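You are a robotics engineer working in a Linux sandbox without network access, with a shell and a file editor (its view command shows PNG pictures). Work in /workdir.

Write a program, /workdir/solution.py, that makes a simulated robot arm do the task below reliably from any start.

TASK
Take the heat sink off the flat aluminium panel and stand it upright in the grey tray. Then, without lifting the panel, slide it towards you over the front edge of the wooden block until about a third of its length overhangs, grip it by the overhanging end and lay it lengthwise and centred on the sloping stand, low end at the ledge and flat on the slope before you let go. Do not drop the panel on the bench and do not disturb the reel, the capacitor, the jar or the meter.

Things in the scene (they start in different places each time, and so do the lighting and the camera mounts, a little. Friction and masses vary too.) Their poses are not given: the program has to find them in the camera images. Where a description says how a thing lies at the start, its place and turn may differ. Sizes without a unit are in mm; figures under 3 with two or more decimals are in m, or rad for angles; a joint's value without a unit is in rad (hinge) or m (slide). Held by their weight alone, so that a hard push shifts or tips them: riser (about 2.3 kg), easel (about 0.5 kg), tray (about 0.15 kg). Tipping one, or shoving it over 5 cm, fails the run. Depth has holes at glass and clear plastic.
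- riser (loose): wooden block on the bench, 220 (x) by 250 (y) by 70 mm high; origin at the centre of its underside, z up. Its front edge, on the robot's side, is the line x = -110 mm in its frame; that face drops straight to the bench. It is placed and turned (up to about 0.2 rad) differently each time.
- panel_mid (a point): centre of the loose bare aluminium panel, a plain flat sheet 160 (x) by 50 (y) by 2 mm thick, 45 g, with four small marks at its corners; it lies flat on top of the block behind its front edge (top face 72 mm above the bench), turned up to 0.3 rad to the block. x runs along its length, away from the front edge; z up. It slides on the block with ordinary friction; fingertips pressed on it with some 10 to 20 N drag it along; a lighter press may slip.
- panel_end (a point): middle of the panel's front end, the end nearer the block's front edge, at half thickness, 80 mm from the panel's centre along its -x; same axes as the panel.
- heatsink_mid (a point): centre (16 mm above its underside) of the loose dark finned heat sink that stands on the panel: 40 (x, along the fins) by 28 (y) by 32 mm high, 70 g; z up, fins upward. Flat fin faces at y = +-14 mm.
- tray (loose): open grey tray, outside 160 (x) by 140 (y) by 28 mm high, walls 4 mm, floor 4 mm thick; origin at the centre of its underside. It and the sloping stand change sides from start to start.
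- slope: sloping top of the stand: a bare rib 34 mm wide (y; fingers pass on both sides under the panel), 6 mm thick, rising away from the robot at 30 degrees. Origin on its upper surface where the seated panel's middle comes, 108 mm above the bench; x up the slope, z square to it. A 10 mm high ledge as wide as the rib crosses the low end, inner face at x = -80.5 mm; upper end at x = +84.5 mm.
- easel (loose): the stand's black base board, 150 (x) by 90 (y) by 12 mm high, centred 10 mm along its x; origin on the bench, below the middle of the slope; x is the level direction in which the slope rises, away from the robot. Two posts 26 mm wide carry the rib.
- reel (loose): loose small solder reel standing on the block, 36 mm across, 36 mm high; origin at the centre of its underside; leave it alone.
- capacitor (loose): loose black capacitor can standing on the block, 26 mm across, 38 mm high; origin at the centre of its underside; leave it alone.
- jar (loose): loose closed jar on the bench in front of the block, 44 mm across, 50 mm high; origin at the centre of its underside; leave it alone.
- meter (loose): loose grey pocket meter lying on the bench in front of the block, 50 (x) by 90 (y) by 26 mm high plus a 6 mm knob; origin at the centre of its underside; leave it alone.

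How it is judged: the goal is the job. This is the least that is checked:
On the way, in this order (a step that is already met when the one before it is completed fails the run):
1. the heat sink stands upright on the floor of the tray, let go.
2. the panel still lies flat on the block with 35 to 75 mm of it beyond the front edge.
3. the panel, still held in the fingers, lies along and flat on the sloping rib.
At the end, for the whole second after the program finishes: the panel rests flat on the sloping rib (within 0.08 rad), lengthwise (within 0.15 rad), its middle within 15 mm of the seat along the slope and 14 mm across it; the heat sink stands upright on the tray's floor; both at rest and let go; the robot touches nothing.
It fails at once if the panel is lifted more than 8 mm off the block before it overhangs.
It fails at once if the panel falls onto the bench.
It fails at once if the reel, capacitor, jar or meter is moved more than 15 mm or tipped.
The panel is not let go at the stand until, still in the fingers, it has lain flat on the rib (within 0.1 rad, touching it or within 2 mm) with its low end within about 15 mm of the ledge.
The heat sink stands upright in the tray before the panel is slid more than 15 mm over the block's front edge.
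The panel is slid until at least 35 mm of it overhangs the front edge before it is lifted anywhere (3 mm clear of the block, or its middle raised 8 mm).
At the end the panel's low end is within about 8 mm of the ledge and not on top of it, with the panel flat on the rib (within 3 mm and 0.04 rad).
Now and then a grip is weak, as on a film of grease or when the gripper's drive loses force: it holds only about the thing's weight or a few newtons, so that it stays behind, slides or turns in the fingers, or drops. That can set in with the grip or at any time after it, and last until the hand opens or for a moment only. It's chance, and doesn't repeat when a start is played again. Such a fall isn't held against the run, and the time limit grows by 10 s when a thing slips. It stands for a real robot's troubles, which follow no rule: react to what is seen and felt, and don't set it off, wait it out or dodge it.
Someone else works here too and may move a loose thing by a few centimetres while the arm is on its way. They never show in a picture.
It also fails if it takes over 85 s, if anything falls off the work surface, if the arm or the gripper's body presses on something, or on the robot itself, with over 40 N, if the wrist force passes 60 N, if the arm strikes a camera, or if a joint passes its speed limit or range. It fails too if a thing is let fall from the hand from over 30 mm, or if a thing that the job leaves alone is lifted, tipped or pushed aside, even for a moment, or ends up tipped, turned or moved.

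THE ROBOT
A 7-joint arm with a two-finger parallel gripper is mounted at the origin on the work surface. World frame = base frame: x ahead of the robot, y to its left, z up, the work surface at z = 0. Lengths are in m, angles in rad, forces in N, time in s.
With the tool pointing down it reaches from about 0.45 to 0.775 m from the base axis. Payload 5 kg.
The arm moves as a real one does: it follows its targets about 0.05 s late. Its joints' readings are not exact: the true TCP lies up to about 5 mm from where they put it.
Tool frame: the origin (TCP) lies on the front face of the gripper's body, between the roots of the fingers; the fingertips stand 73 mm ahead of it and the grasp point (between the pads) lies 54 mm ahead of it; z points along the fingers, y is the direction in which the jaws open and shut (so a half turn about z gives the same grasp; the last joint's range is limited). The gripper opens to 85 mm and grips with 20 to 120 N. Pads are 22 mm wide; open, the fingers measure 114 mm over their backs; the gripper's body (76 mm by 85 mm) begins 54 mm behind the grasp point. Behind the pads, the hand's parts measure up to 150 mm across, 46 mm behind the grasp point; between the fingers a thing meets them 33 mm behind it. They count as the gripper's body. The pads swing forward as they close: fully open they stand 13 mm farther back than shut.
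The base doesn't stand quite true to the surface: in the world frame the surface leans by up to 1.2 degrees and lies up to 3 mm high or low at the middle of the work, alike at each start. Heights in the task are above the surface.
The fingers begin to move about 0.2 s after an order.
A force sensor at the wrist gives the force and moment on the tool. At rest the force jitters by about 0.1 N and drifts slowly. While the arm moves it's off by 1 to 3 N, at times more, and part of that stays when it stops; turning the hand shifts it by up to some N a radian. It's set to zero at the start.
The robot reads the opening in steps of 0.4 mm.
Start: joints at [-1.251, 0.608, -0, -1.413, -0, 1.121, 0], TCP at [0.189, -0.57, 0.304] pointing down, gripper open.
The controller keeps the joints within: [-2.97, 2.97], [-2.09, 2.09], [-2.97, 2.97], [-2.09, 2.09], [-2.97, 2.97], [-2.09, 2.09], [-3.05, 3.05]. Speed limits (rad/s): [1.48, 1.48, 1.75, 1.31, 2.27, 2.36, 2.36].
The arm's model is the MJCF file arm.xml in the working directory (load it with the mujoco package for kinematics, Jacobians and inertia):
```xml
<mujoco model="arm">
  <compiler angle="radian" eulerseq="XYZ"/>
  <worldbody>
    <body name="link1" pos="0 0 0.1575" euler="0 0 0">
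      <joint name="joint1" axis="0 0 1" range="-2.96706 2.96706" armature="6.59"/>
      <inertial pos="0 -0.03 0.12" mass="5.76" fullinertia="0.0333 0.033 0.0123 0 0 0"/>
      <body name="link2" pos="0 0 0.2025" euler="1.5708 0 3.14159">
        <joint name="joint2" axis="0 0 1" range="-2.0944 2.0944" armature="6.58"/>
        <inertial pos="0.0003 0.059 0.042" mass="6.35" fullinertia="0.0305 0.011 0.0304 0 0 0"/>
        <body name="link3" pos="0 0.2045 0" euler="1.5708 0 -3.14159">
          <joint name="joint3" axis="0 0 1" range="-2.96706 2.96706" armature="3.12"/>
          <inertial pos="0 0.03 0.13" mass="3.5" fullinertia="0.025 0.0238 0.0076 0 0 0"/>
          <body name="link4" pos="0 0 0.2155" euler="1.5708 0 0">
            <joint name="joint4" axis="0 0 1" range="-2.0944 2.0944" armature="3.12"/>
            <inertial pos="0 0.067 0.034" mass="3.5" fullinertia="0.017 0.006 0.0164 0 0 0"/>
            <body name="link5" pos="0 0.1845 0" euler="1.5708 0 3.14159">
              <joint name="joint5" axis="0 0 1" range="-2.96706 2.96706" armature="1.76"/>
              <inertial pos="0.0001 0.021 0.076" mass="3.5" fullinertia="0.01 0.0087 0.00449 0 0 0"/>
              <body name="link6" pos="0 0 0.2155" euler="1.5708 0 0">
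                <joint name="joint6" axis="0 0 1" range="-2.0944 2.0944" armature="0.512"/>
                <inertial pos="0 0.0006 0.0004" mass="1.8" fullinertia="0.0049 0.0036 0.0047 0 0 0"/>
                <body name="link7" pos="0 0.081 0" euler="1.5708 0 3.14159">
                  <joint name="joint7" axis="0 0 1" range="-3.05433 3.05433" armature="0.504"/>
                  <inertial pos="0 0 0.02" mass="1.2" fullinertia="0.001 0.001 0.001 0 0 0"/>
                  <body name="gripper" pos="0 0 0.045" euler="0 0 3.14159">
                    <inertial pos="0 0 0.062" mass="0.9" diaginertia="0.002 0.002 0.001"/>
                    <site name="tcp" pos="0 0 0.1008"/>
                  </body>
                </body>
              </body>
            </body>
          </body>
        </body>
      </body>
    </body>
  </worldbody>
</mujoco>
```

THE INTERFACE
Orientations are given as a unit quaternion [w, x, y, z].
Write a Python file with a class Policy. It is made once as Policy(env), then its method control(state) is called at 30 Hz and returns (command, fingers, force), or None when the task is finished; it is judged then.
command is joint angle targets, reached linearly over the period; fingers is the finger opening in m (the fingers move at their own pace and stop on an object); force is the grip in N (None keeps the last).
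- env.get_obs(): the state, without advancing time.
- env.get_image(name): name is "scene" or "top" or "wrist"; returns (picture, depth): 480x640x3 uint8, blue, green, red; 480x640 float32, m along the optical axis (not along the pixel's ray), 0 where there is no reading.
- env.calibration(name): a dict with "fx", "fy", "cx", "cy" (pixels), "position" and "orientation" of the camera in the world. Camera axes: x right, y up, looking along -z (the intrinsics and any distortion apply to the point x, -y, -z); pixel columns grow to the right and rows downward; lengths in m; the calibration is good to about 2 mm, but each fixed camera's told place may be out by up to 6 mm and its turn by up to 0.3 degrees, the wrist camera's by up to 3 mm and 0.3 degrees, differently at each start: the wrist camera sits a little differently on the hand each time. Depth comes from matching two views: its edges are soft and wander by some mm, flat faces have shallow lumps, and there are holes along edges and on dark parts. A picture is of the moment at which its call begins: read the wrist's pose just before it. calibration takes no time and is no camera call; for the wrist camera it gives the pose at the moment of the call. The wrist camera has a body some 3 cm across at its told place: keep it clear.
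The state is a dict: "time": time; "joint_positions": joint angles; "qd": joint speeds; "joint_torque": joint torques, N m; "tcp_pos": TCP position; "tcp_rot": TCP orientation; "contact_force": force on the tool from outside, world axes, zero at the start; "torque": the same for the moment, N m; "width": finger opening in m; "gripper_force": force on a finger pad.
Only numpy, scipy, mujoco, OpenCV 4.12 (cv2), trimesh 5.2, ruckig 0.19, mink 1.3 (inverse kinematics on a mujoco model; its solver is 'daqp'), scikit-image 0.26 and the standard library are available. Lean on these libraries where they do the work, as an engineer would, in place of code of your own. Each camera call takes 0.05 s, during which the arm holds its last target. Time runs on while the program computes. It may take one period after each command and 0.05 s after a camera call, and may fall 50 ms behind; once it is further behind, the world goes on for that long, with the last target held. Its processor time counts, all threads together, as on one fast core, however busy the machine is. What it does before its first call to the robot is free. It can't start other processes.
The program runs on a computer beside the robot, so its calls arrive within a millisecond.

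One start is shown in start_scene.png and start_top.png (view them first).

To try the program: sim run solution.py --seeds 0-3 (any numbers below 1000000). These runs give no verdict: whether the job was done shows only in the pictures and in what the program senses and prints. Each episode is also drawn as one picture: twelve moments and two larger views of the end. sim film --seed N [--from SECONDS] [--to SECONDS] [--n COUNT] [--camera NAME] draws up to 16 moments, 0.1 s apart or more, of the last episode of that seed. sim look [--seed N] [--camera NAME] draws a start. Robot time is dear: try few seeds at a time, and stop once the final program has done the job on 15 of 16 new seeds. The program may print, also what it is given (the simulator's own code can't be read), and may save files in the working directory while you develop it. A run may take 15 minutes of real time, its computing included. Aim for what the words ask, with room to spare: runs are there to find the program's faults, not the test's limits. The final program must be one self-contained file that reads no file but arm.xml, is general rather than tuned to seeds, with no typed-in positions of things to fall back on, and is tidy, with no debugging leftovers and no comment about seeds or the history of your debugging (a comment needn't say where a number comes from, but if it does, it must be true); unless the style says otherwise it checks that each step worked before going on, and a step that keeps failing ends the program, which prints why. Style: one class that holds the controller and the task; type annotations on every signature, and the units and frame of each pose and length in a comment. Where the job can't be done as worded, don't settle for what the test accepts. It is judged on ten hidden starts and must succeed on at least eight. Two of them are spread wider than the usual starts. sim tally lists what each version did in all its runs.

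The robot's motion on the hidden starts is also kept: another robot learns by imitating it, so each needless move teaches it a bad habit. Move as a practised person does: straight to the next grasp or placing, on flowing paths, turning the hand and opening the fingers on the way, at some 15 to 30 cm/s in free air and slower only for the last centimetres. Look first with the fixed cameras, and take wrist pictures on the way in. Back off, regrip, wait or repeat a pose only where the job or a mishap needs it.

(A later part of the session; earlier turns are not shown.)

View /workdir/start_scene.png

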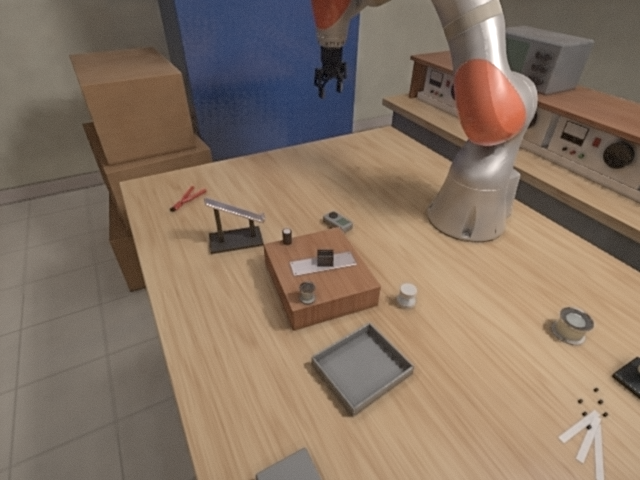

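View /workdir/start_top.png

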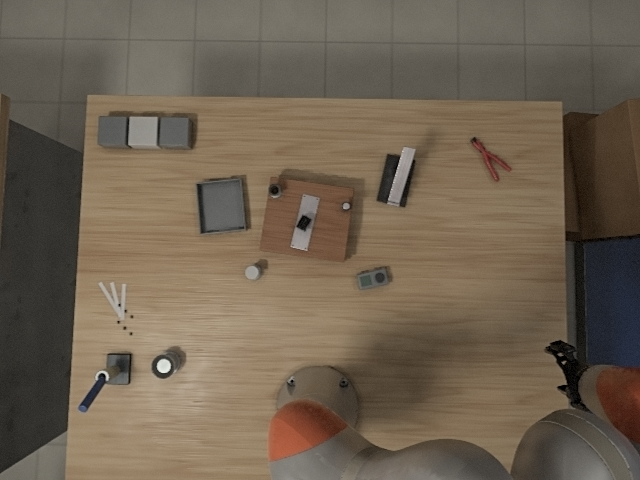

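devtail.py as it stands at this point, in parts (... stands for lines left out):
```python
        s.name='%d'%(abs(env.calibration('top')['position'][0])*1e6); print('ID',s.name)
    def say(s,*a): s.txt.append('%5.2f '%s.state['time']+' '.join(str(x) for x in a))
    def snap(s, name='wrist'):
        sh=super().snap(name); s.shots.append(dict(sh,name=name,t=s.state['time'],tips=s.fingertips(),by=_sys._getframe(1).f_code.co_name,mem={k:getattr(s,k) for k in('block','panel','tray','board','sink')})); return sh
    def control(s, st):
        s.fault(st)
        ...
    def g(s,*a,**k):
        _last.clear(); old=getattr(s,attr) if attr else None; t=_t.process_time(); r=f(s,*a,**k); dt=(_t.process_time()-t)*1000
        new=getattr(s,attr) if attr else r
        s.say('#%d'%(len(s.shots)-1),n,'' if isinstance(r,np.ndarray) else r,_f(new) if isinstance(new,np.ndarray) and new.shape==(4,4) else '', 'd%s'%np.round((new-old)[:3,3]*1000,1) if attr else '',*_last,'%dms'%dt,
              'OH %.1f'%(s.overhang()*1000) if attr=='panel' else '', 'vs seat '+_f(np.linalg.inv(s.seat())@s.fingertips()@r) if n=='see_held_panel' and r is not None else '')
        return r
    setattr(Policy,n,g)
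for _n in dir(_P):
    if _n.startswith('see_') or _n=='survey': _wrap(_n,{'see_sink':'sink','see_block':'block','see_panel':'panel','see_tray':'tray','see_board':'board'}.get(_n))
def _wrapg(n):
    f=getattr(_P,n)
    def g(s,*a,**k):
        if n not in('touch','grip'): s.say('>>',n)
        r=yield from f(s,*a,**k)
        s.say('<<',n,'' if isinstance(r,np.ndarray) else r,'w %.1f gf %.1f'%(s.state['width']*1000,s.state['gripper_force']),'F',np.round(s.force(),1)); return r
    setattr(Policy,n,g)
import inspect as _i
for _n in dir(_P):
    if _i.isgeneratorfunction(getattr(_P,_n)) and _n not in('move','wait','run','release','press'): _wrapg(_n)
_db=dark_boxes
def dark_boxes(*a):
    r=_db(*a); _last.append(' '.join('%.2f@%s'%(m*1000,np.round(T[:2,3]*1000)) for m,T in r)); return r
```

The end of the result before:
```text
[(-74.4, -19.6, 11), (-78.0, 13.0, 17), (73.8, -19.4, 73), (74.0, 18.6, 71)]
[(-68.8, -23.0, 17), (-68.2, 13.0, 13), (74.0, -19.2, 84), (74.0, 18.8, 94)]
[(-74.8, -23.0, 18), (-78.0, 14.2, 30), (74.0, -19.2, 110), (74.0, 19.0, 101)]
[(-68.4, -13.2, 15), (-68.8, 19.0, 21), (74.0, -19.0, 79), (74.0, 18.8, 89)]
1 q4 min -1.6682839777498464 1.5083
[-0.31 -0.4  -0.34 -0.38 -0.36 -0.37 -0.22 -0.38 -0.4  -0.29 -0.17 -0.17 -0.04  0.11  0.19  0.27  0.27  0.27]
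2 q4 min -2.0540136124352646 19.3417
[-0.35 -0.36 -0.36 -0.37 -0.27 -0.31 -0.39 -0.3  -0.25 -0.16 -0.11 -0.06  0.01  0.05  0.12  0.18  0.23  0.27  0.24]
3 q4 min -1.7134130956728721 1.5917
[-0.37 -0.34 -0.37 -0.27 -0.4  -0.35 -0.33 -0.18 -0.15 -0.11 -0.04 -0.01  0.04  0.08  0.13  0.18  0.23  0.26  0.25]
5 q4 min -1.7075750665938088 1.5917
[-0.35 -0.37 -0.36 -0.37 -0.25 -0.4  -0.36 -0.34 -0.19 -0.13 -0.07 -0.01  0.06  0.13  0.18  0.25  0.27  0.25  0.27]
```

```bash
cd /workdir; cat > solution.py <<'E'
"""Heat sink into the tray; panel over the block's edge and onto the sloping stand.

Lengths are in m, angles in rad, forces in N and times in s throughout.
Bench frame: the world frame tilted and shifted so that the bench top is z = 0.
A pose is a 4x4 matrix, in the bench frame unless a comment names another frame.
A hand pose is (x, y, z, yaw, pitch) in the bench frame: the point where the shut
fingertips meet, the heading of the hand's camera side, and how far the fingers
point from straight down towards that heading.
Fingertips' frame: origin at that point, x to the camera side, z back up the fingers.
"""
from collections import deque
from typing import Any, Callable, Generator, Optional

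import cv2
import mink
import mujoco
import numpy as np
from ruckig import InputParameter, OutputParameter, Result, Ruckig, Synchronization
from scipy.optimize import least_squares
from scipy.spatial.transform import Rotation

Array = np.ndarray
Shot = dict[str, Any]  # one picture with its depth and camera pose, see Policy.snap
Steps = Generator[None, None, Any]  # a part of the job; yields once per control period

PERIOD = 1 / 30  # s
FLIP = np.diag([1.0, -1.0, -1.0, 1.0])  # half turn about x

# Sizes (x, y, z) in m, each in the thing's own frame.
PANEL = (0.160, 0.050, 0.002)
SINK = (0.040, 0.028, 0.032)
TRAY = (0.160, 0.140, 0.028)
# The top faces of the block and of the stand's base board look 3 mm smaller than the things are.
BLOCK = (0.217, 0.247, 0.070)
BOARD = (0.147, 0.087, 0.012)
BLOCK_EDGE_X = -0.110  # m, the front edge in the block's frame
MARK = (0.074, 0.019)  # m, (x, y) of the corner marks to each side of the panel's centre
TRAY_FLOOR, TRAY_MIDDLE = 0.004, 0.016  # m above the bench
BOARD_SHIFT = 0.010  # m, the board's centre along the stand's x
SEAT_HEIGHT = 0.108  # m above the bench
SLOPE = np.pi / 6  # rad
LEDGE_X = -0.0805  # m, the ledge's inner face in the slope's frame
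TIP = 0.073  # m, shut fingertips along the tool's z
HAND_LENGTH = 0.300  # m, from the wrist's centre to the shut fingertips
WRIST_RADIUS = 0.430  # m from the base axis: the wrist's nearest place, short of the elbow's limit

# Choices of the plan.
FAST, NEAR, SLIDE, CREEP = 0.28, 0.12, 0.08, 0.012  # m/s
CLEAR = 0.145  # m above the bench: fingertips and load pass over everything on the block
OVERHANG = 0.055  # m of panel beyond the block's front edge
PRESS_X = 0.015  # m, where the fingertips press, in the panel's frame
PRESS_FORCE = 14.0  # N
GRIP_X = -0.060  # m, where the pads take the panel, in the panel's frame
GRIP_DEPTH = 0.013  # m, that place along z in the fingertips' frame
LAY_PITCH = 0.17  # rad, the hand's share of the slope's angle; it takes the panel with the rest
SINK_GRIP_Z = 0.010  # m, fingertips above the heat sink's underside
LEDGE_GAP = 0.0025  # m, left between the panel and the ledge, along the slope
GRIP_FORCE = 30.0  # N
TRIES = 4


# Geometry

def pose(position: Any = (0, 0, 0), yaw: float = 0.0, pitch: float = 0.0) -> Array:
    """Pose at position (m) whose x axis has heading yaw and rises by pitch (rad)."""
    matrix = np.eye(4)
    matrix[:3, :3] = Rotation.from_euler("ZY", [yaw, -pitch]).as_matrix()
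    matrix[:3, 3] = position
    return matrix


def yaw_of(frame: Array) -> float:
    """Heading (rad) of a pose, taken from its y axis so that any pitch is allowed."""
    return float(np.arctan2(-frame[0, 1], frame[1, 1]))


def pitch_of(frame: Array) -> float:
    """Rise (rad) of a pose's x axis."""
    return float(np.arctan2(frame[2, 0], frame[2, 2]))


def facing_away(frame: Array) -> Array:
    """The pose or its half turn about z, whichever has x pointing away from the robot."""
    return frame if frame[0, 0] >= 0 else frame @ pose(yaw=np.pi)


def hand_of(frame: Array) -> Array:
    """Hand pose (m, rad) of a fingertips' frame."""
    return np.array([*frame[:3, 3], yaw_of(frame), pitch_of(frame)])


def raised(hand: Array, height: float) -> Array:
    """The hand pose, height (m) higher."""
    return hand + [0, 0, height, 0, 0]


def within(frame: Array, points: Array) -> Array:
    """Points (m) expressed in the given frame."""
    return (points - frame[:3, 3]) @ frame[:3, :3]


def pitch_limit(place: Array) -> float:
    """Largest pitch (rad) that the elbow allows with the fingertips low over place (m)."""
    return float(np.clip((np.linalg.norm(place[:2]) - WRIST_RADIUS) / HAND_LENGTH, -0.15, 0.3))


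def fit_plane(points: Array, tolerances: tuple[float, ...]) -> Array:
    """Plane z = a x + b y + c (m) through points, dropping outliers at each tolerance (m)."""
    design = np.column_stack([points[:, :2], np.ones(len(points))])
    plane = np.linalg.lstsq(design, points[:, 2], rcond=None)[0]
    for tolerance in tolerances:
        keep = np.abs(design @ plane - points[:, 2]) < tolerance
        plane = np.linalg.lstsq(design[keep], points[keep, 2], rcond=None)[0]
    return plane


def plane_pose(plane: Array) -> Array:
    """Pose whose xy plane is z = a x + b y + c (m), in the frame of that equation."""
    frame = pose((0, 0, plane[2]))
    frame[:3, :3] = Rotation.from_euler("YX", [-np.arctan(plane[0]), np.arctan(plane[1])]).as_matrix()
    return frame


# Pictures

def cloud(shot: Shot, step: int) -> tuple[Array, Array]:
    """Points (m, bench frame) and colours of every step-th pixel that has a depth."""
    rows, cols = np.nonzero(shot["depth"][::step, ::step])
    rows, cols = rows * step, cols * step
    rays = np.column_stack([cols, rows, np.ones(len(rows))]) @ np.linalg.inv(shot["lens"]).T
    local = rays * shot["depth"][rows, cols, None]
    return local @ shot["camera"][:3, :3].T + shot["camera"][:3, 3], shot["image"][rows, cols]


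def project(shot: Shot, points: Array) -> Array:
    """Pixels (column, row) at which points (m, bench frame) appear."""
    pixels = within(shot["camera"], points) @ shot["lens"].T
    return pixels[..., :2] / pixels[..., 2:]


def warmth(colours: Array) -> Array:
    """How much red outweighs blue: high on wood, in shadow too, and low on grey or black."""
    blue, red = colours[..., 0].astype(np.float32), colours[..., 2].astype(np.float32)
    return (red - blue) / (red + blue + 30)


def greyness(shot: Shot, colours: Array) -> Array:
    """From 1 on grey or black to -1 on wood, under the light of this picture."""
    return np.clip((0.45 - warmth(colours) / shot["wood"]) / 0.2, -1, 1)


def grown(mask: Array, radius: float) -> Array:
    """The mask widened by radius (cells)."""
    return cv2.dilate(mask.astype(np.uint8), np.ones((2 * round(radius) + 1,) * 2, np.uint8)) > 0


def levelled(shot: Shot, guess: Array, surface: float, height: float) -> Array:
    """The guess, laid height (m) above the wood that this picture shows at about surface (m)."""
    points, colours = cloud(shot, 6)
    flat = pose((*guess[:2, 3], surface), yaw_of(guess))
    points = within(flat, points[greyness(shot, colours) < 0])
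    points = points[(np.abs(points[:, 2]) < 0.011) & (np.linalg.norm(points[:, :2], axis=1) < 0.25)]
    if len(points) > 300:
        flat = flat @ plane_pose(fit_plane(points, (0.004, 0.002)))
    return flat @ pose((0, 0, height))


def rectify(shot: Shot, plane: Array, half: Array, cell: float) -> tuple[Array, Array]:
    """Picture laid on a pose's xy plane, half (m) to each side, in square cells (m).

    Also gives how far (m) the seen surface stands above the plane; NaN without a depth.
    """
    nx, ny = np.round(half / cell).astype(int)
    grid = np.array([[cell, 0, -cell * nx], [0, cell, -cell * ny], [0, 0, 0], [0, 0, 1]])
    warp = shot["lens"] @ (np.linalg.inv(shot["camera"]) @ plane)[:3] @ grid
    shape = (2 * nx + 1, 2 * ny + 1)
    image = cv2.warpPerspective(shot["image"], warp, shape, flags=cv2.INTER_LINEAR | cv2.WARP_INVERSE_MAP)
    depth = cv2.warpPerspective(shot["depth"], warp, shape, flags=cv2.INTER_NEAREST | cv2.WARP_INVERSE_MAP)
    to_plane = warp[2, 0] * np.arange(shape[0]) + warp[2, 1] * np.arange(shape[1])[:, None] + warp[2, 2]
    eye_height = within(plane, shot["camera"][:3, 3])[2]
    return image, np.where(depth > 0, (1 - depth / to_plane) * eye_height, np.nan)


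def face_map(shot: Shot, plane: Array, half: Array, cell: float, margin: float, grey: bool) -> Array:
    """Map of a face lying within margin (m) of a plane: 1 on it, -1 off it, NaN where hidden."""
    image, rise = rectify(shot, plane, half, cell)
    evidence = np.clip(2 + 2 * rise / margin, -1, 1)
    if grey:
        evidence = np.fmin(evidence, greyness(shot, image))
    pixel = np.linalg.norm(plane[:3, 3] - shot["camera"][:3, 3]) / shot["lens"][0, 0] / cell  # in cells
    covered = rise > margin
    hidden = grown(covered, pixel) | (grown(covered, 4 * pixel) & np.isnan(rise))
    hidden |= grown((image[..., 2] == 0) & np.isnan(rise), 1)  # outside the picture
    return np.where(hidden, np.nan, evidence).astype(np.float32)


def match_rectangle(evidence: Array, cell: float, size: tuple, yaws: Array) -> tuple[Array, float]:
    """Best place of a rectangle (m) in a face map, as a pose in the map's frame.

    The score is 1 for a perfect fit wholly in sight and falls with what is hidden or wrong.
    """
    band = max(0.012, 3 * cell)  # m of surroundings that must be off the face
    reach = int((np.hypot(*size[:2]) / 2 + band) / cell)
    y, x = np.mgrid[-reach:reach + 1, -reach:reach + 1].astype(np.float32) * cell
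    evidence = np.nan_to_num(evidence)
    best, best_score = np.eye(4), -np.inf
    for yaw in yaws:
        cos, sin = float(np.cos(yaw)), float(np.sin(yaw))
        outside = np.maximum(np.abs(x * cos + y * sin) - size[0] / 2, np.abs(y * cos - x * sin) - size[1] / 2)
        template = np.clip(-2 * outside / cell, -0.6, 1) * (outside < band)
        scores = cv2.filter2D(evidence, -1, template / np.abs(template).sum(), borderType=cv2.BORDER_CONSTANT)
        _, score, _, (col, row) = cv2.minMaxLoc(scores)
        if score > best_score:
            place = ((col - evidence.shape[1] // 2) * cell, (row - evidence.shape[0] // 2) * cell, 0)
            best, best_score = pose(place, yaw), score
    return best, best_score


def fit_edges(evidence: Array, cell: float, size: tuple, span: int) -> tuple[Array, Array]:
    """Refine a rectangle (m) that lies centred and square in a face map, to within span cells.

    Gives its pose in the map's frame, and the length (m) of ends and of sides that was seen.
    """
    rows, offsets = [], []
    for axis, grid in enumerate((evidence, evidence.T)):
        middle, extent = grid.shape[1] // 2, int(size[1 - axis] / 2 / cell) - 2
        along = np.arange(-extent, extent + 1)
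        for sign in (-1, 1):
            edge = round(size[axis] / 2 / cell)
            profile = grid[grid.shape[0] // 2 + along][:, middle + sign * (edge + np.arange(-span, span + 1))]
            seen = np.isfinite(profile).all(axis=1) & (profile[:, 0] > 0.3) & (profile[:, -1] < -0.3)
            offsets.append(sign * ((edge + profile[seen].sum(axis=1) / 2) * cell - size[axis] / 2))
            row = np.zeros((seen.sum(), 3))
            row[:, axis], row[:, 2] = 1, along[seen] * cell * (1 if axis else -1)
            rows.append(row)
    design, offset = np.vstack(rows), np.concatenate(offsets)
    weight = np.ones(len(offset))
    for _ in range(6):
        weighted = design.T * weight
        shift = np.linalg.solve(weighted @ design + np.diag([1e-2, 1e-2, 1e-4]), weighted @ offset)
        weight = 1 / (1 + ((design @ shift - offset) / (1.5 * cell)) ** 2)
    return pose((shift[0], shift[1], 0), shift[2]), (weight > 0.4) @ design[:, :2] * cell


def locate(shot: Shot, guess: Array, size: tuple, margin: float, grey: bool,
           search: Any = 0.06, turn: float = 0.28) -> tuple[Array, float, Array]:
    """Pose of a rectangular face within search (m) and turn (rad) of a guess, in its plane.

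    Also gives the score of the match and the length (m) of ends and of sides that was seen.
    """
    half = np.array(size[:2]) / 2
    cell = max(0.003, half.min() / 22, np.max(search) / 100)
    evidence = face_map(shot, guess, half + search + 0.015, cell, margin, grey)
    place, score = match_rectangle(evidence, cell, size, np.linspace(-turn, turn, 2 * round(turn / 0.07) + 1))
    found = guess @ place
    cell = max(np.linalg.norm(found[:3, 3] - shot["camera"][:3, 3]) / 500, half.max() / 120)
    for span in (max(5, round(0.007 / cell)), 5):
        evidence = face_map(shot, found, half + (span + 2) * cell, cell, margin, grey)
        place, seen = fit_edges(evidence, cell, size, span)
        found = found @ place
    return found, score, seen


def locate_tilted_panel(shot: Shot, guess: Array) -> Optional[Array]:
    """Pose of the panel's top face near a guess, whatever its tilt; None if it is not there."""
    points = within(guess, cloud(shot, 4)[0])
    points = points[(np.abs(points - [-0.01, 0, 0]) < [0.04, 0.018, 0.012]).all(axis=1)]
    if len(points) < 100:
        return None
    guess = guess @ plane_pose(fit_plane(points, (0.003, 0.0015)))
    found, _, seen = locate(shot, guess, PANEL, 0.006, True, 0.02, 0.14)
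    if seen[1] < 0.05:
        return None
    # The ledge can pass for a part of the panel, so the marks give the place lengthwise.
    cell = 0.0005
    near_end = found @ pose((within(found, guess[:3, 3])[0] - MARK[0], 0, 0))
    image, rise = rectify(shot, near_end, np.array([0.025, MARK[1] + 0.006]), cell)
    spots = cv2.morphologyEx(cv2.cvtColor(image, cv2.COLOR_BGR2GRAY), cv2.MORPH_BLACKHAT, np.ones((1, 13), np.uint8))
    spots = cv2.GaussianBlur(np.where(np.abs(rise) > 0.005, 0.0, spots), (0, 0), 2)
    middle, offset = len(spots) // 2, round(MARK[1] / cell)
    contrast = spots[middle - offset] + spots[middle + offset]
    shift = (np.argmax(contrast) - len(contrast) // 2) * cell if contrast.max() > 12 else 0.0
    return near_end @ pose((MARK[0] + shift, 0, 0))


def locate_sink(shot: Shot, base: float) -> Optional[Array]:
    """Pose of the underside of the heat sink if it stands at height base (m), from its outline."""
    lens, camera, depth = shot["lens"], shot["camera"], shot["depth"]
    slant = camera[2, :3] @ np.linalg.inv(lens)
    height = camera[2, 3] - base + depth * (slant[0] * np.arange(640) + slant[1] * np.arange(480)[:, None] + slant[2])
    height[depth == 0] = np.nan
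    scale = (camera[2, 3] - base - SINK[2] / 2) / lens[0, 0]  # m per pixel
    hidden = grown(height > SINK[2] + 0.012, 6)
    hidden[[0, -1]] = hidden[:, [0, -1]] = True
    dark = (cv2.cvtColor(shot["image"], cv2.COLOR_BGR2GRAY) < 0.55 * shot["light"]) & (height > 0.004) & ~hidden
    mask = dark | ((height > 0.7 * SINK[2]) & grown(dark, 0.008 / scale) & ~hidden)
    mask = ~grown(~grown(mask, 0.003 / scale), 0.003 / scale)  # fills the slots between the fins
    hidden = grown(hidden, 2)
    angles = np.linspace(0, 2 * np.pi, 32, endpoint=False)
    directions = np.array([np.cos(angles), np.sin(angles)])
    corners = np.array([(x, y, z) for x in (-0.5, 0.5) for y in (-0.5, 0.5) for z in (0, 1)]) * SINK

    def gaps(place: Array, outline: Array, free: Array) -> Array:
        """How far (m) the box at (x, y, yaw) sticks out of an outline in each free direction."""
        cos, sin = np.cos(place[2]), np.sin(place[2])
        points = corners @ [[cos, sin, 0], [-sin, cos, 0], [0, 0, 1]] + [place[0], place[1], base]
        return ((project(shot, points) @ free).max(axis=0) - (outline @ free).max(axis=0) - 0.5) * scale

    best, best_misfit = None, 0.0018  # m
    for contour in cv2.findContours(mask.astype(np.uint8), cv2.RETR_EXTERNAL, cv2.CHAIN_APPROX_SIMPLE)[0]:
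        outline = cv2.convexHull(contour)[:, 0]
        extremes = outline[np.argmax(outline @ directions, axis=0)]
        free = directions[:, ~hidden[extremes[:, 1], extremes[:, 0]]]
        if not 0.5 < cv2.contourArea(outline) * scale**2 / (SINK[0] * SINK[1]) < 3 or free.shape[1] < 20:
            continue
        ray = camera[:3, :3] @ np.linalg.solve(lens, [*outline.mean(axis=0), 1])
        centre = camera[:2, 3] + ray[:2] * (base + SINK[2] / 2 - camera[2, 3]) / ray[2]
        starts = [np.array([*centre, yaw]) for yaw in np.linspace(-1.5, 1.5, 13)]
        start = starts[np.argmin([np.std(gaps(place, outline, free)) for place in starts])]
        fit = least_squares(gaps, start, x_scale=[0.02, 0.02, 1], method="lm", xtol=1e-4, args=(outline, free))
        misfit = np.sqrt(np.mean(fit.fun**2))
        if misfit < best_misfit:
            best, best_misfit = facing_away(pose((*fit.x[:2], base), fit.x[2])), misfit
    return best


def locate_rib(shot: Shot, block: Array) -> Optional[Array]:
    """Rough pose of the bench point under the rib's middle, from the sloping strip that it makes."""
    points = cloud(shot, 1)[0]
    points = points[(np.abs(points[:, 2] - SEAT_HEIGHT) < 0.055) & (points[:, 0] > 0.25)]
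    points = points[(np.abs(within(block, points)[:, :2]) > np.array(BLOCK[:2]) / 2 + 0.015).any(axis=1)]
    cells = ((points[:, :2] - points[:, :2].min(axis=0)) / 0.008).astype(int)
    filled = np.zeros(cells.max(axis=0) + 1, np.uint8)
    filled[tuple(cells.T)] = 1
    labels = cv2.connectedComponents(filled)[1][tuple(cells.T)]
    counts = np.bincount(labels)
    for label in np.flatnonzero(counts > 150):
        strip = points[labels == label]
        centre = strip.mean(axis=0)
        _, spread, axes = np.linalg.svd(strip - centre, full_matrices=False)
        rise = axes[0] * np.sign(axes[0, 2])
        if abs(np.arcsin(rise[2]) - SLOPE) < 0.2 and 0.035 < spread[0] / np.sqrt(len(strip)) < 0.065:
            return pose((*centre[:2], 0), np.arctan2(rise[1], rise[0]))
    return None


class Policy:
    """Controller and task. The task is a generator that steers a jerk-limited hand path.

    A step that goes wrong raises RuntimeError; the job then recovers and tries again.
    """

    def __init__(self, env: Any) -> None:
        cv2.setNumThreads(1)
        model = mujoco.MjModel.from_xml_path("arm.xml")
        self.arm = mink.Configuration(model)
        self.reach = mink.FrameTask("tcp", "site", position_cost=1.0, orientation_cost=0.3, lm_damping=0.1)
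        self.elbow = mink.PostureTask(model, cost=[0, 0, 0.02, 0, 0, 0, 0])
        self.elbow.set_target(np.zeros(model.nq))
        speeds = 0.8 * np.array([1.48, 1.48, 1.75, 1.31, 2.27, 2.36, 2.36])  # rad/s
        self.limits = [
            mink.ConfigurationLimit(model, min_distance_from_limits=0.03),
            mink.VelocityLimit(model, {f"joint{i + 1}": speed for i, speed in enumerate(speeds)}),
        ]
        self.planner = Ruckig(5, PERIOD)
        self.path, self.path_next = InputParameter(5), OutputParameter(5)  # of the hand pose
        self.path.synchronization = Synchronization.Phase
        self.path.max_acceleration = [0.7, 0.7, 0.7, 2.5, 2.0]  # m/s2 and rad/s2
        self.path.max_jerk = [5.0, 5.0, 5.0, 15.0, 12.0]  # m/s3 and rad/s3
        self.arrived = False
        self.press_depth = 0.0  # m below the path, set by the force control
        self.unloaded = 0.0  # N, the upward force reading before the last touch
        self.forces: deque[Array] = deque(maxlen=15)  # N, latest readings in the bench frame

        self.env = env
        self.state = env.get_obs()
        self.arm.update(self.state["joint_positions"])
        self.opening = float(self.state["width"])  # m
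        self.load: Optional[float] = None  # m, width of the thing that the fingers should hold
        self.bench = np.eye(4)  # pose of the bench frame in the world frame
        self.block = self.panel = self.board = np.eye(4)  # poses of the top faces
        self.tray = np.eye(4)  # pose at TRAY_MIDDLE
        self.sink = np.eye(4)  # pose of the underside
        self.perch = np.eye(4)  # pose of the panel's top face where it overhung the block
        self.held = np.eye(4)  # pose of the gripped panel's top face in the fingertips' frame
        self.sight_error = 0.0  # m, height at which a surface is felt above where it is seen
        self.obstacles = np.empty((0, 3))  # m, points on what stands on the block
        self.job = self.run()

    # Controller

    def control(self, state: dict[str, Any]) -> Optional[tuple[Array, float, float]]:
        """Advance the job by one period; gives joint targets (rad), opening (m) and grip (N)."""
        self.state = state
        self.forces.append(state["contact_force"] @ self.bench[:3, :3])
        try:
            next(self.job)
        except StopIteration:
            return None
        except RuntimeError as reason:
            print(f"Stopped at {state['time']:.1f} s: {reason}")
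            return None
        self.arrived = self.planner.update(self.path, self.path_next) == Result.Finished
        self.path_next.pass_to_input(self.path)
        hand = raised(self.hand(), -self.press_depth)
        tcp = self.bench @ pose(hand[:3], *hand[3:]) @ pose((0, 0, TIP)) @ FLIP  # world frame
        self.reach.set_target(mink.SE3.from_matrix(tcp))
        for _ in range(2):
            speed = mink.solve_ik(self.arm, [self.reach, self.elbow], PERIOD / 2, "daqp", 1e-6, limits=self.limits)
            self.arm.integrate_inplace(speed, PERIOD / 2)
        return self.arm.q.copy(), self.opening, GRIP_FORCE

    def hand(self) -> Array:
        """The hand pose on the path."""
        return np.array(self.path.current_position)

    def fingertips(self) -> Array:
        """Measured pose of the fingertips' frame."""
        tcp = pose(self.state["tcp_pos"])
        tcp[:3, :3] = Rotation.from_quat(self.state["tcp_rot"], scalar_first=True).as_matrix()
        return np.linalg.inv(self.bench) @ tcp @ FLIP @ pose((0, 0, -TIP))

    def holding(self) -> bool:
        """Whether the fingers stand on their load; a grip reads about 2 mm narrow."""
        return self.load is not None and abs(self.state["width"] + 0.002 - self.load) < 0.005

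    def halt(self, hand: Array) -> None:
        """Put the path at rest at a hand pose."""
        self.path.current_position = self.path.target_position = list(hand)
        self.path.current_velocity = self.path.target_velocity = self.path.current_acceleration = [0.0] * 5
        self.press_depth = 0.0

    def aim(self, goal: Array, speed: float, climb: float = 0.0) -> None:
        """Send the hand on to a hand pose at up to speed, to arrive rising at climb (m/s)."""
        way = np.abs(goal[:3] - self.hand()[:3]) + 1e-9
        self.path.max_velocity = [speed * way.max() / np.linalg.norm(way)] * 3 + [1.0, 0.7]
        self.path.target_position = list(goal)
        self.path.target_velocity = [0, 0, climb, 0, 0]
        self.arrived = False

    def tick(self) -> Steps:
        """Let one period pass, watching the load."""
        yield
        if self.load is not None and not self.holding():
            raise RuntimeError("the load slipped out of the fingers")

    def wait(self, duration: float) -> Steps:
        """Let duration (s) pass."""
        for _ in range(round(duration / PERIOD)):
            yield from self.tick()

    def move(self, goal: Array, speed: float, early: float = 0.0) -> Steps:
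        """Move to a hand pose; ends early (m) before it, so that the next move blends in."""
        self.aim(goal, speed)
        limit = np.linalg.norm(self.forces[-1]) + 12  # N
        while not self.arrived and np.linalg.norm((goal - self.hand()) * [1, 1, 1, 0.1, 0.1]) >= early:
            yield from self.tick()
            if np.linalg.norm(self.forces[-1]) > limit:
                self.halt(hand_of(self.fingertips()))
                raise RuntimeError("the hand ran into something")

    def brake(self) -> Steps:
        """Come smoothly to rest."""
        velocity = np.array(self.path.current_velocity)
        self.aim(self.hand() + velocity * (0.08 + 0.75 * np.abs(velocity[:3]).max()), FAST)
        while not self.arrived:
            yield

    def touch(self, goal: Array, margin: float) -> Steps:
        """Come down on a surface expected at a hand pose, creeping from margin (m) above it."""
        for height, speed, climb, threshold in ((margin, NEAR, -CREEP, 8.0), (-0.01, 1.01 * CREEP, 0.0, 3.5)):
            self.aim(raised(goal, height), speed, climb)
            while not self.arrived:
                yield from self.tick()
                self.unloaded = float(np.median(self.forces, axis=0)[2])
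                if self.forces[-1][2] - self.unloaded > threshold:
                    self.halt(raised(self.hand(), max(0.0, self.fingertips()[2, 3] - self.hand()[2] - 0.0003)))
                    return
        raise RuntimeError("felt no surface where one was expected")

    def press(self, force: float) -> Steps:
        """One period of holding a downward force (N) after a touch."""
        self.press_depth += np.clip(1.2e-5 * (force - self.forces[-1][2] + self.unloaded), -5e-4, 3e-4)
        yield

    def grip(self, width: float) -> Steps:
        """Shut the fingers on a thing of width (m)."""
        self.opening = 0.0
        yield from self.wait(0.3)
        widths: list[float] = []
        while len(widths) < 3 or (np.ptp(widths[-3:]) > 0.0005 and len(widths) < 60):
            widths.append(self.state["width"])
            yield
        self.load = width
        if not self.holding():
            raise RuntimeError(f"the fingers stopped at {self.state['width'] * 1000:.0f} mm")

    def release(self, opening: float) -> Steps:
        """Open the fingers to opening (m), going on once they are clear of the thing."""
        self.opening, self.load = opening, None
        clear = min(self.state["width"] + 0.008, opening - 0.002)
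        for _ in range(45):
            if self.state["width"] > clear:
                self.halt(raised(self.hand(), -self.press_depth))
                return
            yield from self.press(min(3.0, self.forces[-1][2] - self.unloaded))
        raise RuntimeError("the fingers do not open")

    # Perception

    def snap(self, name: str = "wrist") -> Shot:
        """Take a picture. Its camera pose has x right, y down and z ahead."""
        told = self.env.calibration(name)
        image, depth = self.env.get_image(name)
        camera = pose(told["position"])
        camera[:3, :3] = Rotation.from_quat(told["orientation"], scalar_first=True).as_matrix()
        lens = np.array([[told["fx"], 0, told["cx"]], [0, told["fy"], told["cy"]], [0, 0, 1]])
        shot = {"image": image, "depth": depth, "lens": lens, "camera": np.linalg.inv(self.bench) @ camera @ FLIP}
        points, colours = cloud(shot, 8)
        colours = colours[np.abs(points[:, 2] - 0.03) < 0.06]
        colours = colours[warmth(colours) >= min(0.08, np.median(warmth(colours)))]  # mostly wood
        shot["wood"] = max(0.1, float(np.percentile(warmth(colours), 60)))
        shot["light"] = float(np.percentile(colours.max(axis=1), 70))
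        return shot

    def survey(self) -> None:
        """Find the bench's plane and every thing with the fixed cameras."""
        top, planes = self.snap("top"), []
        for shot in (top, self.snap("scene")):
            points = cloud(shot, 6)[0]
            distance = np.linalg.norm(points[:, :2], axis=1)
            on_bench = (points[:, 0] > 0.2) & (distance < 0.85) & (np.abs(points[:, 2]) < 0.03)
            planes.append(fit_plane(points[on_bench], (0.012, 0.007, 0.006)))
        self.bench = plane_pose(np.mean(planes, axis=0))
        top["camera"] = np.linalg.inv(plane_pose(planes[0])) @ top["camera"]

        middle, reach = (0.6, 0.0), np.array([0.25, 0.55])  # m, the region that the arm can work in
        self.block, block_score, _ = locate(top, pose((*middle, BLOCK[2])), BLOCK, 0.035, False, reach, 0.42)
        self.panel, panel_score, _ = locate(top, self.block @ pose((0, 0, PANEL[2])), PANEL, 0.015, True, 0.07, 0.56)
        self.tray, tray_score, _ = locate(top, pose((*middle, TRAY_MIDDLE)), TRAY, 0.028, True, reach, 0.77)
        rib = locate_rib(top, self.block)
        if rib is None or min(block_score, panel_score, tray_score) < 0.45:
            raise RuntimeError("the block, the panel, the tray and the stand are not all in sight")
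        self.board = rib @ pose((BOARD_SHIFT, 0, BOARD[2]))

        half, cell = np.array([0.08, 0.04]), 0.002
        brightness = rectify(top, self.panel @ pose((0, 0, 0.7 * SINK[2])), half, cell)[0].max(axis=2)
        dark = np.clip(2.75 - 5 * (brightness / np.median(brightness)), -1, 1).astype(np.float32)
        self.sink = self.panel @ match_rectangle(dark, cell, SINK, np.linspace(-0.6, 0.6, 13))[0]

    def see_sink(self, shot: Shot) -> bool:
        """Update the heat sink, on the panel or the block, or in the tray or on the bench."""
        for surface in sorted((0.0, BLOCK[2]), key=lambda height: abs(height - self.sink[2, 3])):
            found = locate_sink(shot, levelled(shot, self.sink, surface, PANEL[2])[2, 3])
            if found is not None:
                self.sink = found
                return True
        return False

    def see_sag(self, shot: Shot) -> float:
        """About how far (m) the gripped heat sink has slid or swung down in the fingers."""
        points = within(self.fingertips(), cloud(shot, 3)[0])
        points = points[(np.abs(points - [0, 0, 0.015]) < [0.03, 0.009, 0.02]).all(axis=1)]
        ends = (points[points[:, 0] < -0.008, 2], points[points[:, 0] > 0.008, 2])
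        tops = [np.percentile(end, 95) if len(end) > 10 else 0.0 for end in ends]
        return float(np.clip(SINK[2] - SINK_GRIP_Z - min(tops), 0, 0.02))

    def see_tray(self, shot: Shot) -> bool:
        """Update the tray."""
        found, score, _ = locate(shot, levelled(shot, self.tray, 0.0, TRAY_MIDDLE), TRAY, 0.028, True)
        if score > 0.25:
            self.tray = found
        return score > 0.25

    def see_block(self, shot: Shot) -> None:
        """Update the block, if enough of its edges shows, and note what stands on it."""
        found, score, seen = locate(shot, levelled(shot, self.block, BLOCK[2], 0), BLOCK, 0.02, False, 0.05, 0.21)
        if score > 0.15 and seen[0] > 0.04:
            self.block = found
        points = cloud(shot, 6)[0]
        standing = (np.abs(within(self.block, points) - [0, 0, 0.026]) < [0.11, 0.125, 0.014]).all(axis=1)
        self.obstacles = points[standing]

    def see_panel(self, shot: Shot) -> bool:
        """Update the panel, lying on the block, on the bench or on the rib."""
        if pitch_of(self.panel) > SLOPE / 2:
            found = locate_tilted_panel(shot, self.panel)
        else:
            surface = BLOCK[2] if self.panel[2, 3] > BLOCK[2] / 2 else 0.0
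            found, score, seen = locate(shot, levelled(shot, self.panel, surface, PANEL[2]), PANEL, 0.008, True)
            if score < 0.25 or seen[0] < 0.012 or seen[1] < 0.05:
                found = None
        if found is not None:
            self.panel = found
        return found is not None

    def see_board(self, shot: Shot) -> bool:
        """Update the stand's board; a strip beside the held panel is enough."""
        found, score, seen = locate(shot, levelled(shot, self.board, 0.0, BOARD[2]), BOARD, 0.012, True)
        if score < 0.12 or seen[0] < 0.006 or seen[1] < 0.05:
            return False
        self.board = found
        return True

    def see_held(self, shot: Shot) -> float:
        """Update the gripped panel; gives how far (rad) it has swung down between the pads."""
        hand = self.fingertips()
        x, y, z = (within(hand, cloud(shot, 4)[0]) - [0, 0, GRIP_DEPTH]).T
        angles = np.arctan2(z, x)
        angles = angles[(np.abs(y) < 0.015) & (np.abs(np.hypot(x, z) - 0.04) < 0.015) & (np.abs(angles + 0.6) < 1.6)]
        if len(angles) < 15:
            raise RuntimeError("the panel is not seen between the fingers")
        swing = pose((0, 0, GRIP_DEPTH), pitch=float(np.median(angles)) - pitch_of(self.held))
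        guess = swing @ pose((0, 0, -GRIP_DEPTH)) @ self.held
        found = locate_tilted_panel(shot, hand @ guess)
        self.held = guess if found is None else np.linalg.inv(hand) @ found
        return SLOPE - self.lay_pitch() - pitch_of(self.held)

    def overhang(self) -> float:
        """How far (m) the middle of the panel's front end lies beyond the block's front edge."""
        end = self.panel @ [-PANEL[0] / 2, 0, 0, 1]
        return float(BLOCK_EDGE_X - within(self.block, end[:3])[0])

    def seat(self) -> Array:
        """Pose of the top face of the panel when it lies on the rib, at the ledge."""
        slope = self.board @ pose((-BOARD_SHIFT, 0, SEAT_HEIGHT - BOARD[2]), pitch=SLOPE)
        return slope @ pose((LEDGE_X + LEDGE_GAP + PANEL[0] / 2, 0, PANEL[2]))

    def seated(self) -> bool:
        """Whether the panel lies flat, lengthwise and centred on the rib, at the ledge."""
        error = hand_of(np.linalg.inv(self.seat()) @ self.panel)
        return bool((np.abs(error) < [0.0045, 0.008, 0.003, 0.08, 0.035]).all())

    def sink_in_tray(self) -> bool:
        """Whether the heat sink stands on the tray's floor."""
        place = within(self.tray, self.sink[:3, 3])
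        return bool((np.abs(place[:2]) < np.array(TRAY[:2]) / 2 - 0.015).all() and place[2] < 0)

    # Plans

    def lay_pitch(self) -> float:
        """The hand's pitch (rad) at the stand, with room for the stand to be moved nearer."""
        return min(LAY_PITCH, pitch_limit((self.seat() @ [GRIP_X - 0.02, 0, 0, 1])[:3]))

    def hand_for(self, panel: Array) -> Array:
        """Hand pose that lays the gripped panel at a pose.

        Where the hand cannot pitch far enough, the surface turns the panel between the pads.
        """
        pivot = panel @ np.linalg.inv(self.held) @ pose((0, 0, GRIP_DEPTH))
        pitch = min(pitch_of(pivot), pitch_limit(pivot[:3, 3]))
        return hand_of(pose(pivot[:3, 3], yaw_of(pivot), pitch) @ pose((0, 0, -GRIP_DEPTH)))

    def slide_way(self) -> Array:
        """Shift (m) that makes the panel overhang: square to the edge unless something is close."""
        points = within(self.panel, self.obstacles)[:, :2]
        best, best_merit = np.zeros(3), -np.inf
        for slant in (0.0, -0.15, 0.15, -0.3, 0.3):
            way = self.block[:3, :3] @ [-1, slant, 0] * (OVERHANG - self.overhang())
            sweep = np.linspace(0.2, 1, 9)[:, None, None] * (way @ self.panel[:3, :2])
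            room = (np.abs(points - sweep) - np.array(PANEL[:2]) / 2).max(axis=2).min(initial=0.015)
            if room - 0.005 * abs(slant) > best_merit:
                best, best_merit = way, room - 0.005 * abs(slant)
        return best

    # Task

    def run(self) -> Steps:
        """The whole job."""
        self.survey()
        self.halt(hand_of(self.fingertips()))
        yield from self.insist(self.move_sink, self.recover_sink)
        yield from self.insist(self.move_panel, self.recover_panel)

    def insist(self, step: Callable[[], Steps], recover: Callable[[], Steps]) -> Steps:
        """Do a step; when it fails, recover and try again, a few times."""
        for attempt in range(TRIES):
            try:
                if attempt:
                    yield from recover()
                yield from step()
                return
            except RuntimeError as reason:
                print(f"At {self.state['time']:.1f} s: {reason}")
                yield from self.brake()
        raise RuntimeError(f"{step.__name__} failed {TRIES} times")

    def approach(self, goal: Callable[[], Array], see: Callable[[Shot], bool], name: str,
                 high: Array, low: float) -> Steps:
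        """Close in on the hand pose that goal gives, looking on the way in case the thing has moved.

        The first look is from an offset high (m, bench frame), the second from low (m) above.
        """
        for _ in range(TRIES):
            yield from self.move(goal() + [*high, 0, 0], FAST, 0.2 * high[2])
            expected = goal()
            if not see(self.snap()):
                raise RuntimeError(f"the {name} is not in sight")
            if np.linalg.norm((goal() - expected)[:2]) > 0.045:
                continue
            yield from self.move(raised(goal(), low), NEAR, 0.012)
            expected = goal()
            see(self.snap())
            if np.linalg.norm((goal() - expected)[:2]) < 0.006:
                return
        raise RuntimeError(f"the {name} keeps moving")

    def look_around(self, opening: float) -> Steps:
        """Open the empty fingers to opening (m) and rise to where the wrist camera sees widely."""
        self.opening, self.load = opening, None
        yield from self.wait(0.4)
        hand = self.hand()
        yield from self.move(np.array([*hand[:2], max(hand[2], CLEAR), *hand[3:]]), FAST, 0.02)
        place = hand[:2] * max(1.0, 0.52 / np.linalg.norm(hand[:2]))
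        yield from self.move(np.array([*place, 0.22, hand[3], 0]), FAST)

    def move_sink(self) -> Steps:
        """Take the heat sink by its flat faces and stand it in the tray."""
        if self.load is None:
            if self.sink_in_tray():
                return
            self.opening = SINK[1] + 0.02
            high = np.array([0, 0, max(0.1, CLEAR - self.sink[2, 3])])
            yield from self.approach(lambda: hand_of(self.sink), self.see_sink, "heat sink", high, 0.045)
            yield from self.move(raised(hand_of(self.sink), SINK_GRIP_Z), NEAR, 0.008)
            yield from self.grip(SINK[1])
        lifted = np.array([*self.hand()[:2], CLEAR + 0.005, self.hand()[3], 0])
        yield from self.move(lifted, FAST, 0.025)

        sag = 0.0

        def goal() -> Array:
            """Hand pose with the heat sink in the middle of the tray's floor."""
            floor = self.tray[2, 3] - TRAY_MIDDLE + TRAY_FLOOR
            return np.array([*self.tray[:2, 3], floor + SINK_GRIP_Z, lifted[3], 0])

        def see(shot: Shot) -> bool:
            """Look at the load and at the tray."""
            nonlocal sag
            sag = self.see_sag(shot)
            return self.see_tray(shot)

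        yield from self.approach(goal, see, "tray", np.array([0, 0, CLEAR - TRAY_FLOOR - SINK_GRIP_Z]), 0.035)
        yield from self.touch(goal(), 0.004 + 1.5 * sag)
        yield from self.release(SINK[1] + 0.02)
        self.sink = pose(raised(goal(), -SINK_GRIP_Z)[:3])
        yield from self.move(np.array([*self.hand()[:2], CLEAR, *self.hand()[3:]]), FAST, 0.035)
        if not (self.see_sink(self.snap()) and self.sink_in_tray()):
            raise RuntimeError("the heat sink does not stand in the tray")

    def recover_sink(self) -> Steps:
        """Find the heat sink again, unless it is still in the fingers."""
        if self.holding():
            self.see_tray(self.snap("top"))
            return
        yield from self.look_around(SINK[1] + 0.02)
        shot = self.snap()
        self.see_tray(shot)
        if not self.see_sink(shot):
            raise RuntimeError("no upright heat sink is in sight")

    def move_panel(self) -> Steps:
        """Bring the panel from wherever it is to its seat on the stand."""
        if self.load is None:
            if self.seated():
                return
            if pitch_of(self.panel) < SLOPE / 2:
                if self.panel[2, 3] < BLOCK[2] / 2 or abs(yaw_of(self.panel) - yaw_of(self.block)) > 0.6:
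                    yield from self.fetch_panel()
                if self.overhang() < OVERHANG - 0.01:
                    yield from self.slide_panel()
            yield from self.take_panel()
        yield from self.lay_panel()

    def slide_panel(self) -> Steps:
        """Drag the panel with the fingertips until it overhangs the block's front edge."""
        def goal() -> Array:
            """Hand pose with the fingertips on the panel."""
            return hand_of(self.panel @ pose((PRESS_X, 0, 0)))

        def see(shot: Shot) -> bool:
            """Look at the panel and, while the hand is high enough to see it, at the block."""
            if self.hand()[2] > goal()[2] + 0.05:
                self.see_block(shot)
            return self.see_panel(shot)

        self.opening = 0.014
        yield from self.approach(goal, see, "panel", np.array([0, 0, CLEAR - BLOCK[2]]), 0.025)
        yield from self.touch(goal(), 0.0075)
        self.sight_error = self.fingertips()[2, 3] - goal()[2]
        for force in (PRESS_FORCE, PRESS_FORCE + 5):
            for _ in range(5):
                yield from self.press(force)
            way = self.slide_way()
            self.aim(self.hand() + [*way, 0, 0], SLIDE)
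            while not self.arrived:
                yield from self.press(force)
            self.panel = pose(way) @ self.panel
            seen = self.see_panel(self.snap())
            slip = within(self.panel, self.hand()[:3])[0] - PRESS_X
            if not seen or self.overhang() > OVERHANG - 0.006 or slip < -0.015:
                break
        self.halt(raised(self.hand(), -self.press_depth))
        yield from self.move(raised(self.hand(), 0.025), NEAR, 0.018)

    def take_panel(self) -> Steps:
        """Grip the panel's near end across its width, and lift it."""
        grasp = pose((GRIP_X, 0, -PANEL[2] / 2), pitch=self.lay_pitch() - SLOPE) @ pose((0, 0, -GRIP_DEPTH))
        on_block = pitch_of(self.panel) < SLOPE / 2
        self.opening = PANEL[1] + 0.017
        for _ in range(TRIES):
            expected = self.panel @ grasp
            yield from self.move(hand_of(expected @ pose((0, 0, 0.035))), FAST, 0.008)
            shot = self.snap()
            if not self.see_panel(shot):
                raise RuntimeError("the panel is not in sight")
            if np.linalg.norm((self.panel @ grasp - expected)[:3, 3]) < 0.008:
                break
        if on_block:
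            self.see_block(shot)
            self.perch = self.panel
            if self.overhang() < OVERHANG - 0.012:
                raise RuntimeError("the panel does not overhang far enough")
        yield from self.move(raised(hand_of(self.panel @ grasp), self.sight_error), NEAR, 0.006)
        yield from self.grip(PANEL[1])
        self.held = np.linalg.inv(self.fingertips()) @ self.panel
        yield from self.move(self.hand() + [0, 0, 0.065, 0, 0.15 * on_block], FAST, 0.025)
        if self.see_held(self.snap()) > 0.1 and on_block:
            raise RuntimeError("the panel turns in the fingers")

    def lay_panel(self) -> Steps:
        """Lay the gripped panel on the rib, check it, let go and draw back."""
        def goal() -> Array:
            """Hand pose with the panel on its seat."""
            return self.hand_for(self.seat())

        def see(shot: Shot) -> bool:
            """Look at the load and at the stand."""
            self.see_held(shot)
            return self.see_board(shot)

        high = self.board[:3, :3] @ [0, -0.012, 0.06]  # from a little to the right the board shows beside the panel
        if np.linalg.norm((goal() - self.hand())[:2]) > 0.13:
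            yield from self.move(goal() + [*high, 0, 0], FAST, 0.13)
            if self.see_held(self.snap()) > 0.15:
                raise RuntimeError("the panel turns in the fingers")
        yield from self.approach(goal, see, "stand", high, 0.022)
        yield from self.touch(goal(), 0.004)
        self.see_held(self.snap())
        self.panel = self.fingertips() @ self.held
        if not self.seated():
            raise RuntimeError("the panel does not lie on its seat")
        yield from self.release(PANEL[1] + 0.017)
        yield from self.move(hand_of(self.fingertips() @ pose((0, 0, 0.05))), NEAR)
        shot = self.snap()
        self.see_board(shot)
        if not (self.see_panel(shot) and self.seated()):
            raise RuntimeError("the panel did not stay on its seat")

    def recover_panel(self) -> Steps:
        """Get back to a panel that is either well held or lying in a known place."""
        if not self.holding():
            yield from self.find_panel()
            return
        swing = self.see_held(self.snap())
        at_stand = np.linalg.norm(self.hand_for(self.seat())[:2] - self.hand()[:2]) < 0.03
        if swing > (0.7 if at_stand else 0.1):
            yield from self.return_panel()
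        elif not self.see_board(self.snap()):
            self.see_board(self.snap("top"))

    def find_panel(self) -> Steps:
        """Look for the loose panel where it was last, then all around."""
        self.opening, self.load = PANEL[1] + 0.017, None
        yield from self.wait(0.5)
        if self.see_panel(self.snap()):
            return
        yield from self.look_around(self.opening)
        shot = self.snap()
        self.see_board(shot)
        self.panel = self.seat()
        if self.see_panel(shot):
            return
        for shot, margin, search in ((shot, 0.006, 0.15), (self.snap("top"), 0.012, 0.35)):
            guesses = [levelled(shot, pose(self.hand()[:3]), surface, PANEL[2]) for surface in (0.0, BLOCK[2])]
            finds = [locate(shot, guess, PANEL, margin, True, search, np.pi / 2) for guess in guesses]
            found, score, seen = max(finds, key=lambda find: find[1])
            if score > 0.5 and seen[1] > 0.12:
                self.panel = facing_away(found)
                return
        raise RuntimeError("the panel is not seen lying flat anywhere")

    def return_panel(self) -> Steps:
        """Lay a panel that has swung in the fingers back where it overhung the block, and let go."""
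        goal = self.hand_for(self.perch)
        length = PANEL[0] / 2 - GRIP_X  # m, from the pads to the far end
        if np.linalg.norm(goal[:2] - self.hand()[:2]) > 0.06:
            above = goal[2] + length + 0.05
            yield from self.move(np.array([*self.hand()[:2], above, self.hand()[3], goal[4]]), NEAR, 0.01)
            self.see_held(self.snap())
            droop = np.clip(-pitch_of(self.fingertips() @ self.held), 0, np.pi / 2)
            # The far end comes down on its old place, and the hand then circles about it.
            arc = [goal + [*self.perch[:3, :3] @ [1 - np.cos(angle), 0, np.sin(angle)] * length, 0, 0]
                   for angle in np.linspace(droop, 0.15, 8)]
            yield from self.move(np.array([*arc[0][:2], above, *goal[3:]]), 0.2, 0.01)
            for hand in arc:
                yield from self.move(hand, NEAR, 0.008)
        yield from self.move(raised(goal, 0.015), NEAR, 0.005)
        yield from self.touch(goal, 0.006)
        yield from self.release(PANEL[1] + 0.017)
        self.panel = self.perch
        yield from self.move(hand_of(self.fingertips() @ pose((0, 0, 0.035))), NEAR)
        if not self.see_panel(self.snap()):
            raise RuntimeError("the panel is not back on the block")

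    def fetch_panel(self) -> Steps:
        """Pinch a fallen panel with the very fingertips, and put it back where it overhung the block."""
        def goal() -> Array:
            """Hand pose with the open fingertips on the surface beside the panel's middle."""
            return raised(hand_of(self.panel), self.sight_error - PANEL[2] - 0.006)

        self.opening = PANEL[1] + 0.014
        high = np.array([0, 0, max(0.09, CLEAR + 0.03 - self.panel[2, 3])])
        yield from self.approach(goal, self.see_panel, "fallen panel", high, 0.04)
        yield from self.touch(goal(), 0.008)
        # The pads swing forward as they shut, so they shut slowly while the hand gives way.
        for opening in np.linspace(self.opening, PANEL[1] - 0.01, 40):
            self.opening = opening
            yield from self.press(4.0)
        self.halt(raised(self.hand(), -self.press_depth))
        yield from self.grip(PANEL[1])
        lift = self.hand()[2] - self.panel[2, 3]  # m, fingertips relative to the panel's top face
        place = raised(hand_of(self.perch), lift)
        yield from self.move(np.array([*self.hand()[:2], CLEAR + 0.03, *self.hand()[3:]]), NEAR, 0.02)
        yield from self.move(np.array([*place[:2], CLEAR, *place[3:]]), 0.2, 0.01)
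        yield from self.touch(place, 0.008)
        yield from self.release(PANEL[1] + 0.017)
        self.panel = self.perch
        yield from self.move(raised(self.hand(), 0.04), NEAR, 0.01)
E
python - <<'E'
s=open('/workdir/devtail.py').read()
s=s[:s.index('_db=dark_boxes')]
s=s.replace("'see_board':'board'}","'see_board':'board','see_held':'held'}")
s=s.replace("""'vs seat '+_f(np.linalg.inv(s.seat())@s.fingertips()@r) if n=='see_held_panel' and r is not None else ''""","""'vs seat '+_f(np.linalg.inv(s.seat())@s.fingertips()@s.held) if n=='see_held' else 'vs seat '+_f(np.linalg.inv(s.seat())@s.panel) if attr=='panel' and pitch_of(s.panel)>.2 else ''""")
s=s.replace("'' if isinstance(r,np.ndarray) else r,_f(new)","round(r,4) if isinstance(r,float) else r,_f(new)")
s=s.replace("'board','sink')","'board','sink','held')").replace("('move','wait','run','release','press')","('move','wait','run','release','press','tick','insist','approach')")
s=s.replace("'F',np.round(s.force(),1))","'F',np.round(s.forces[-1],1),'z %.1f'%(s.fingertips()[2,3]*1000), 'goal %.1f'%(a[0][2]*1000) if n=='touch' else '')")
open('/workdir/devtail.py','w').write(s)
E
cat > o9.py <<'E'
exec(open('off.py').read())
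for s in(2,3,5):
    for k in(2,3,6): p,sh=load(s,k);p.see_sink(sh);print(p.txt)
    for k in(4,5): p,sh=load(s,k);p.see_sag(sh);print(p.txt)
    p,sh=load(s,7);p.see_block(sh);p.see_panel(sh);print(p.txt,p.slide_way(),len(p.obstacles))
    H=np.linalg.inv(pose((-.058,0,-.001),pitch=-.35)@pose((0,0,-.013)))
    for k in(11,12,13,14): p,sh=load(s,k);p.held=H;p.see_board(sh);p.see_held(sh);H=p.held;print(*p.txt,sep='\n')
    p,sh=load(s,15);p.see_board(sh);p.panel=p.seat();p.see_panel(sh);print(p.txt,p.seated())
E
python o9.py
```

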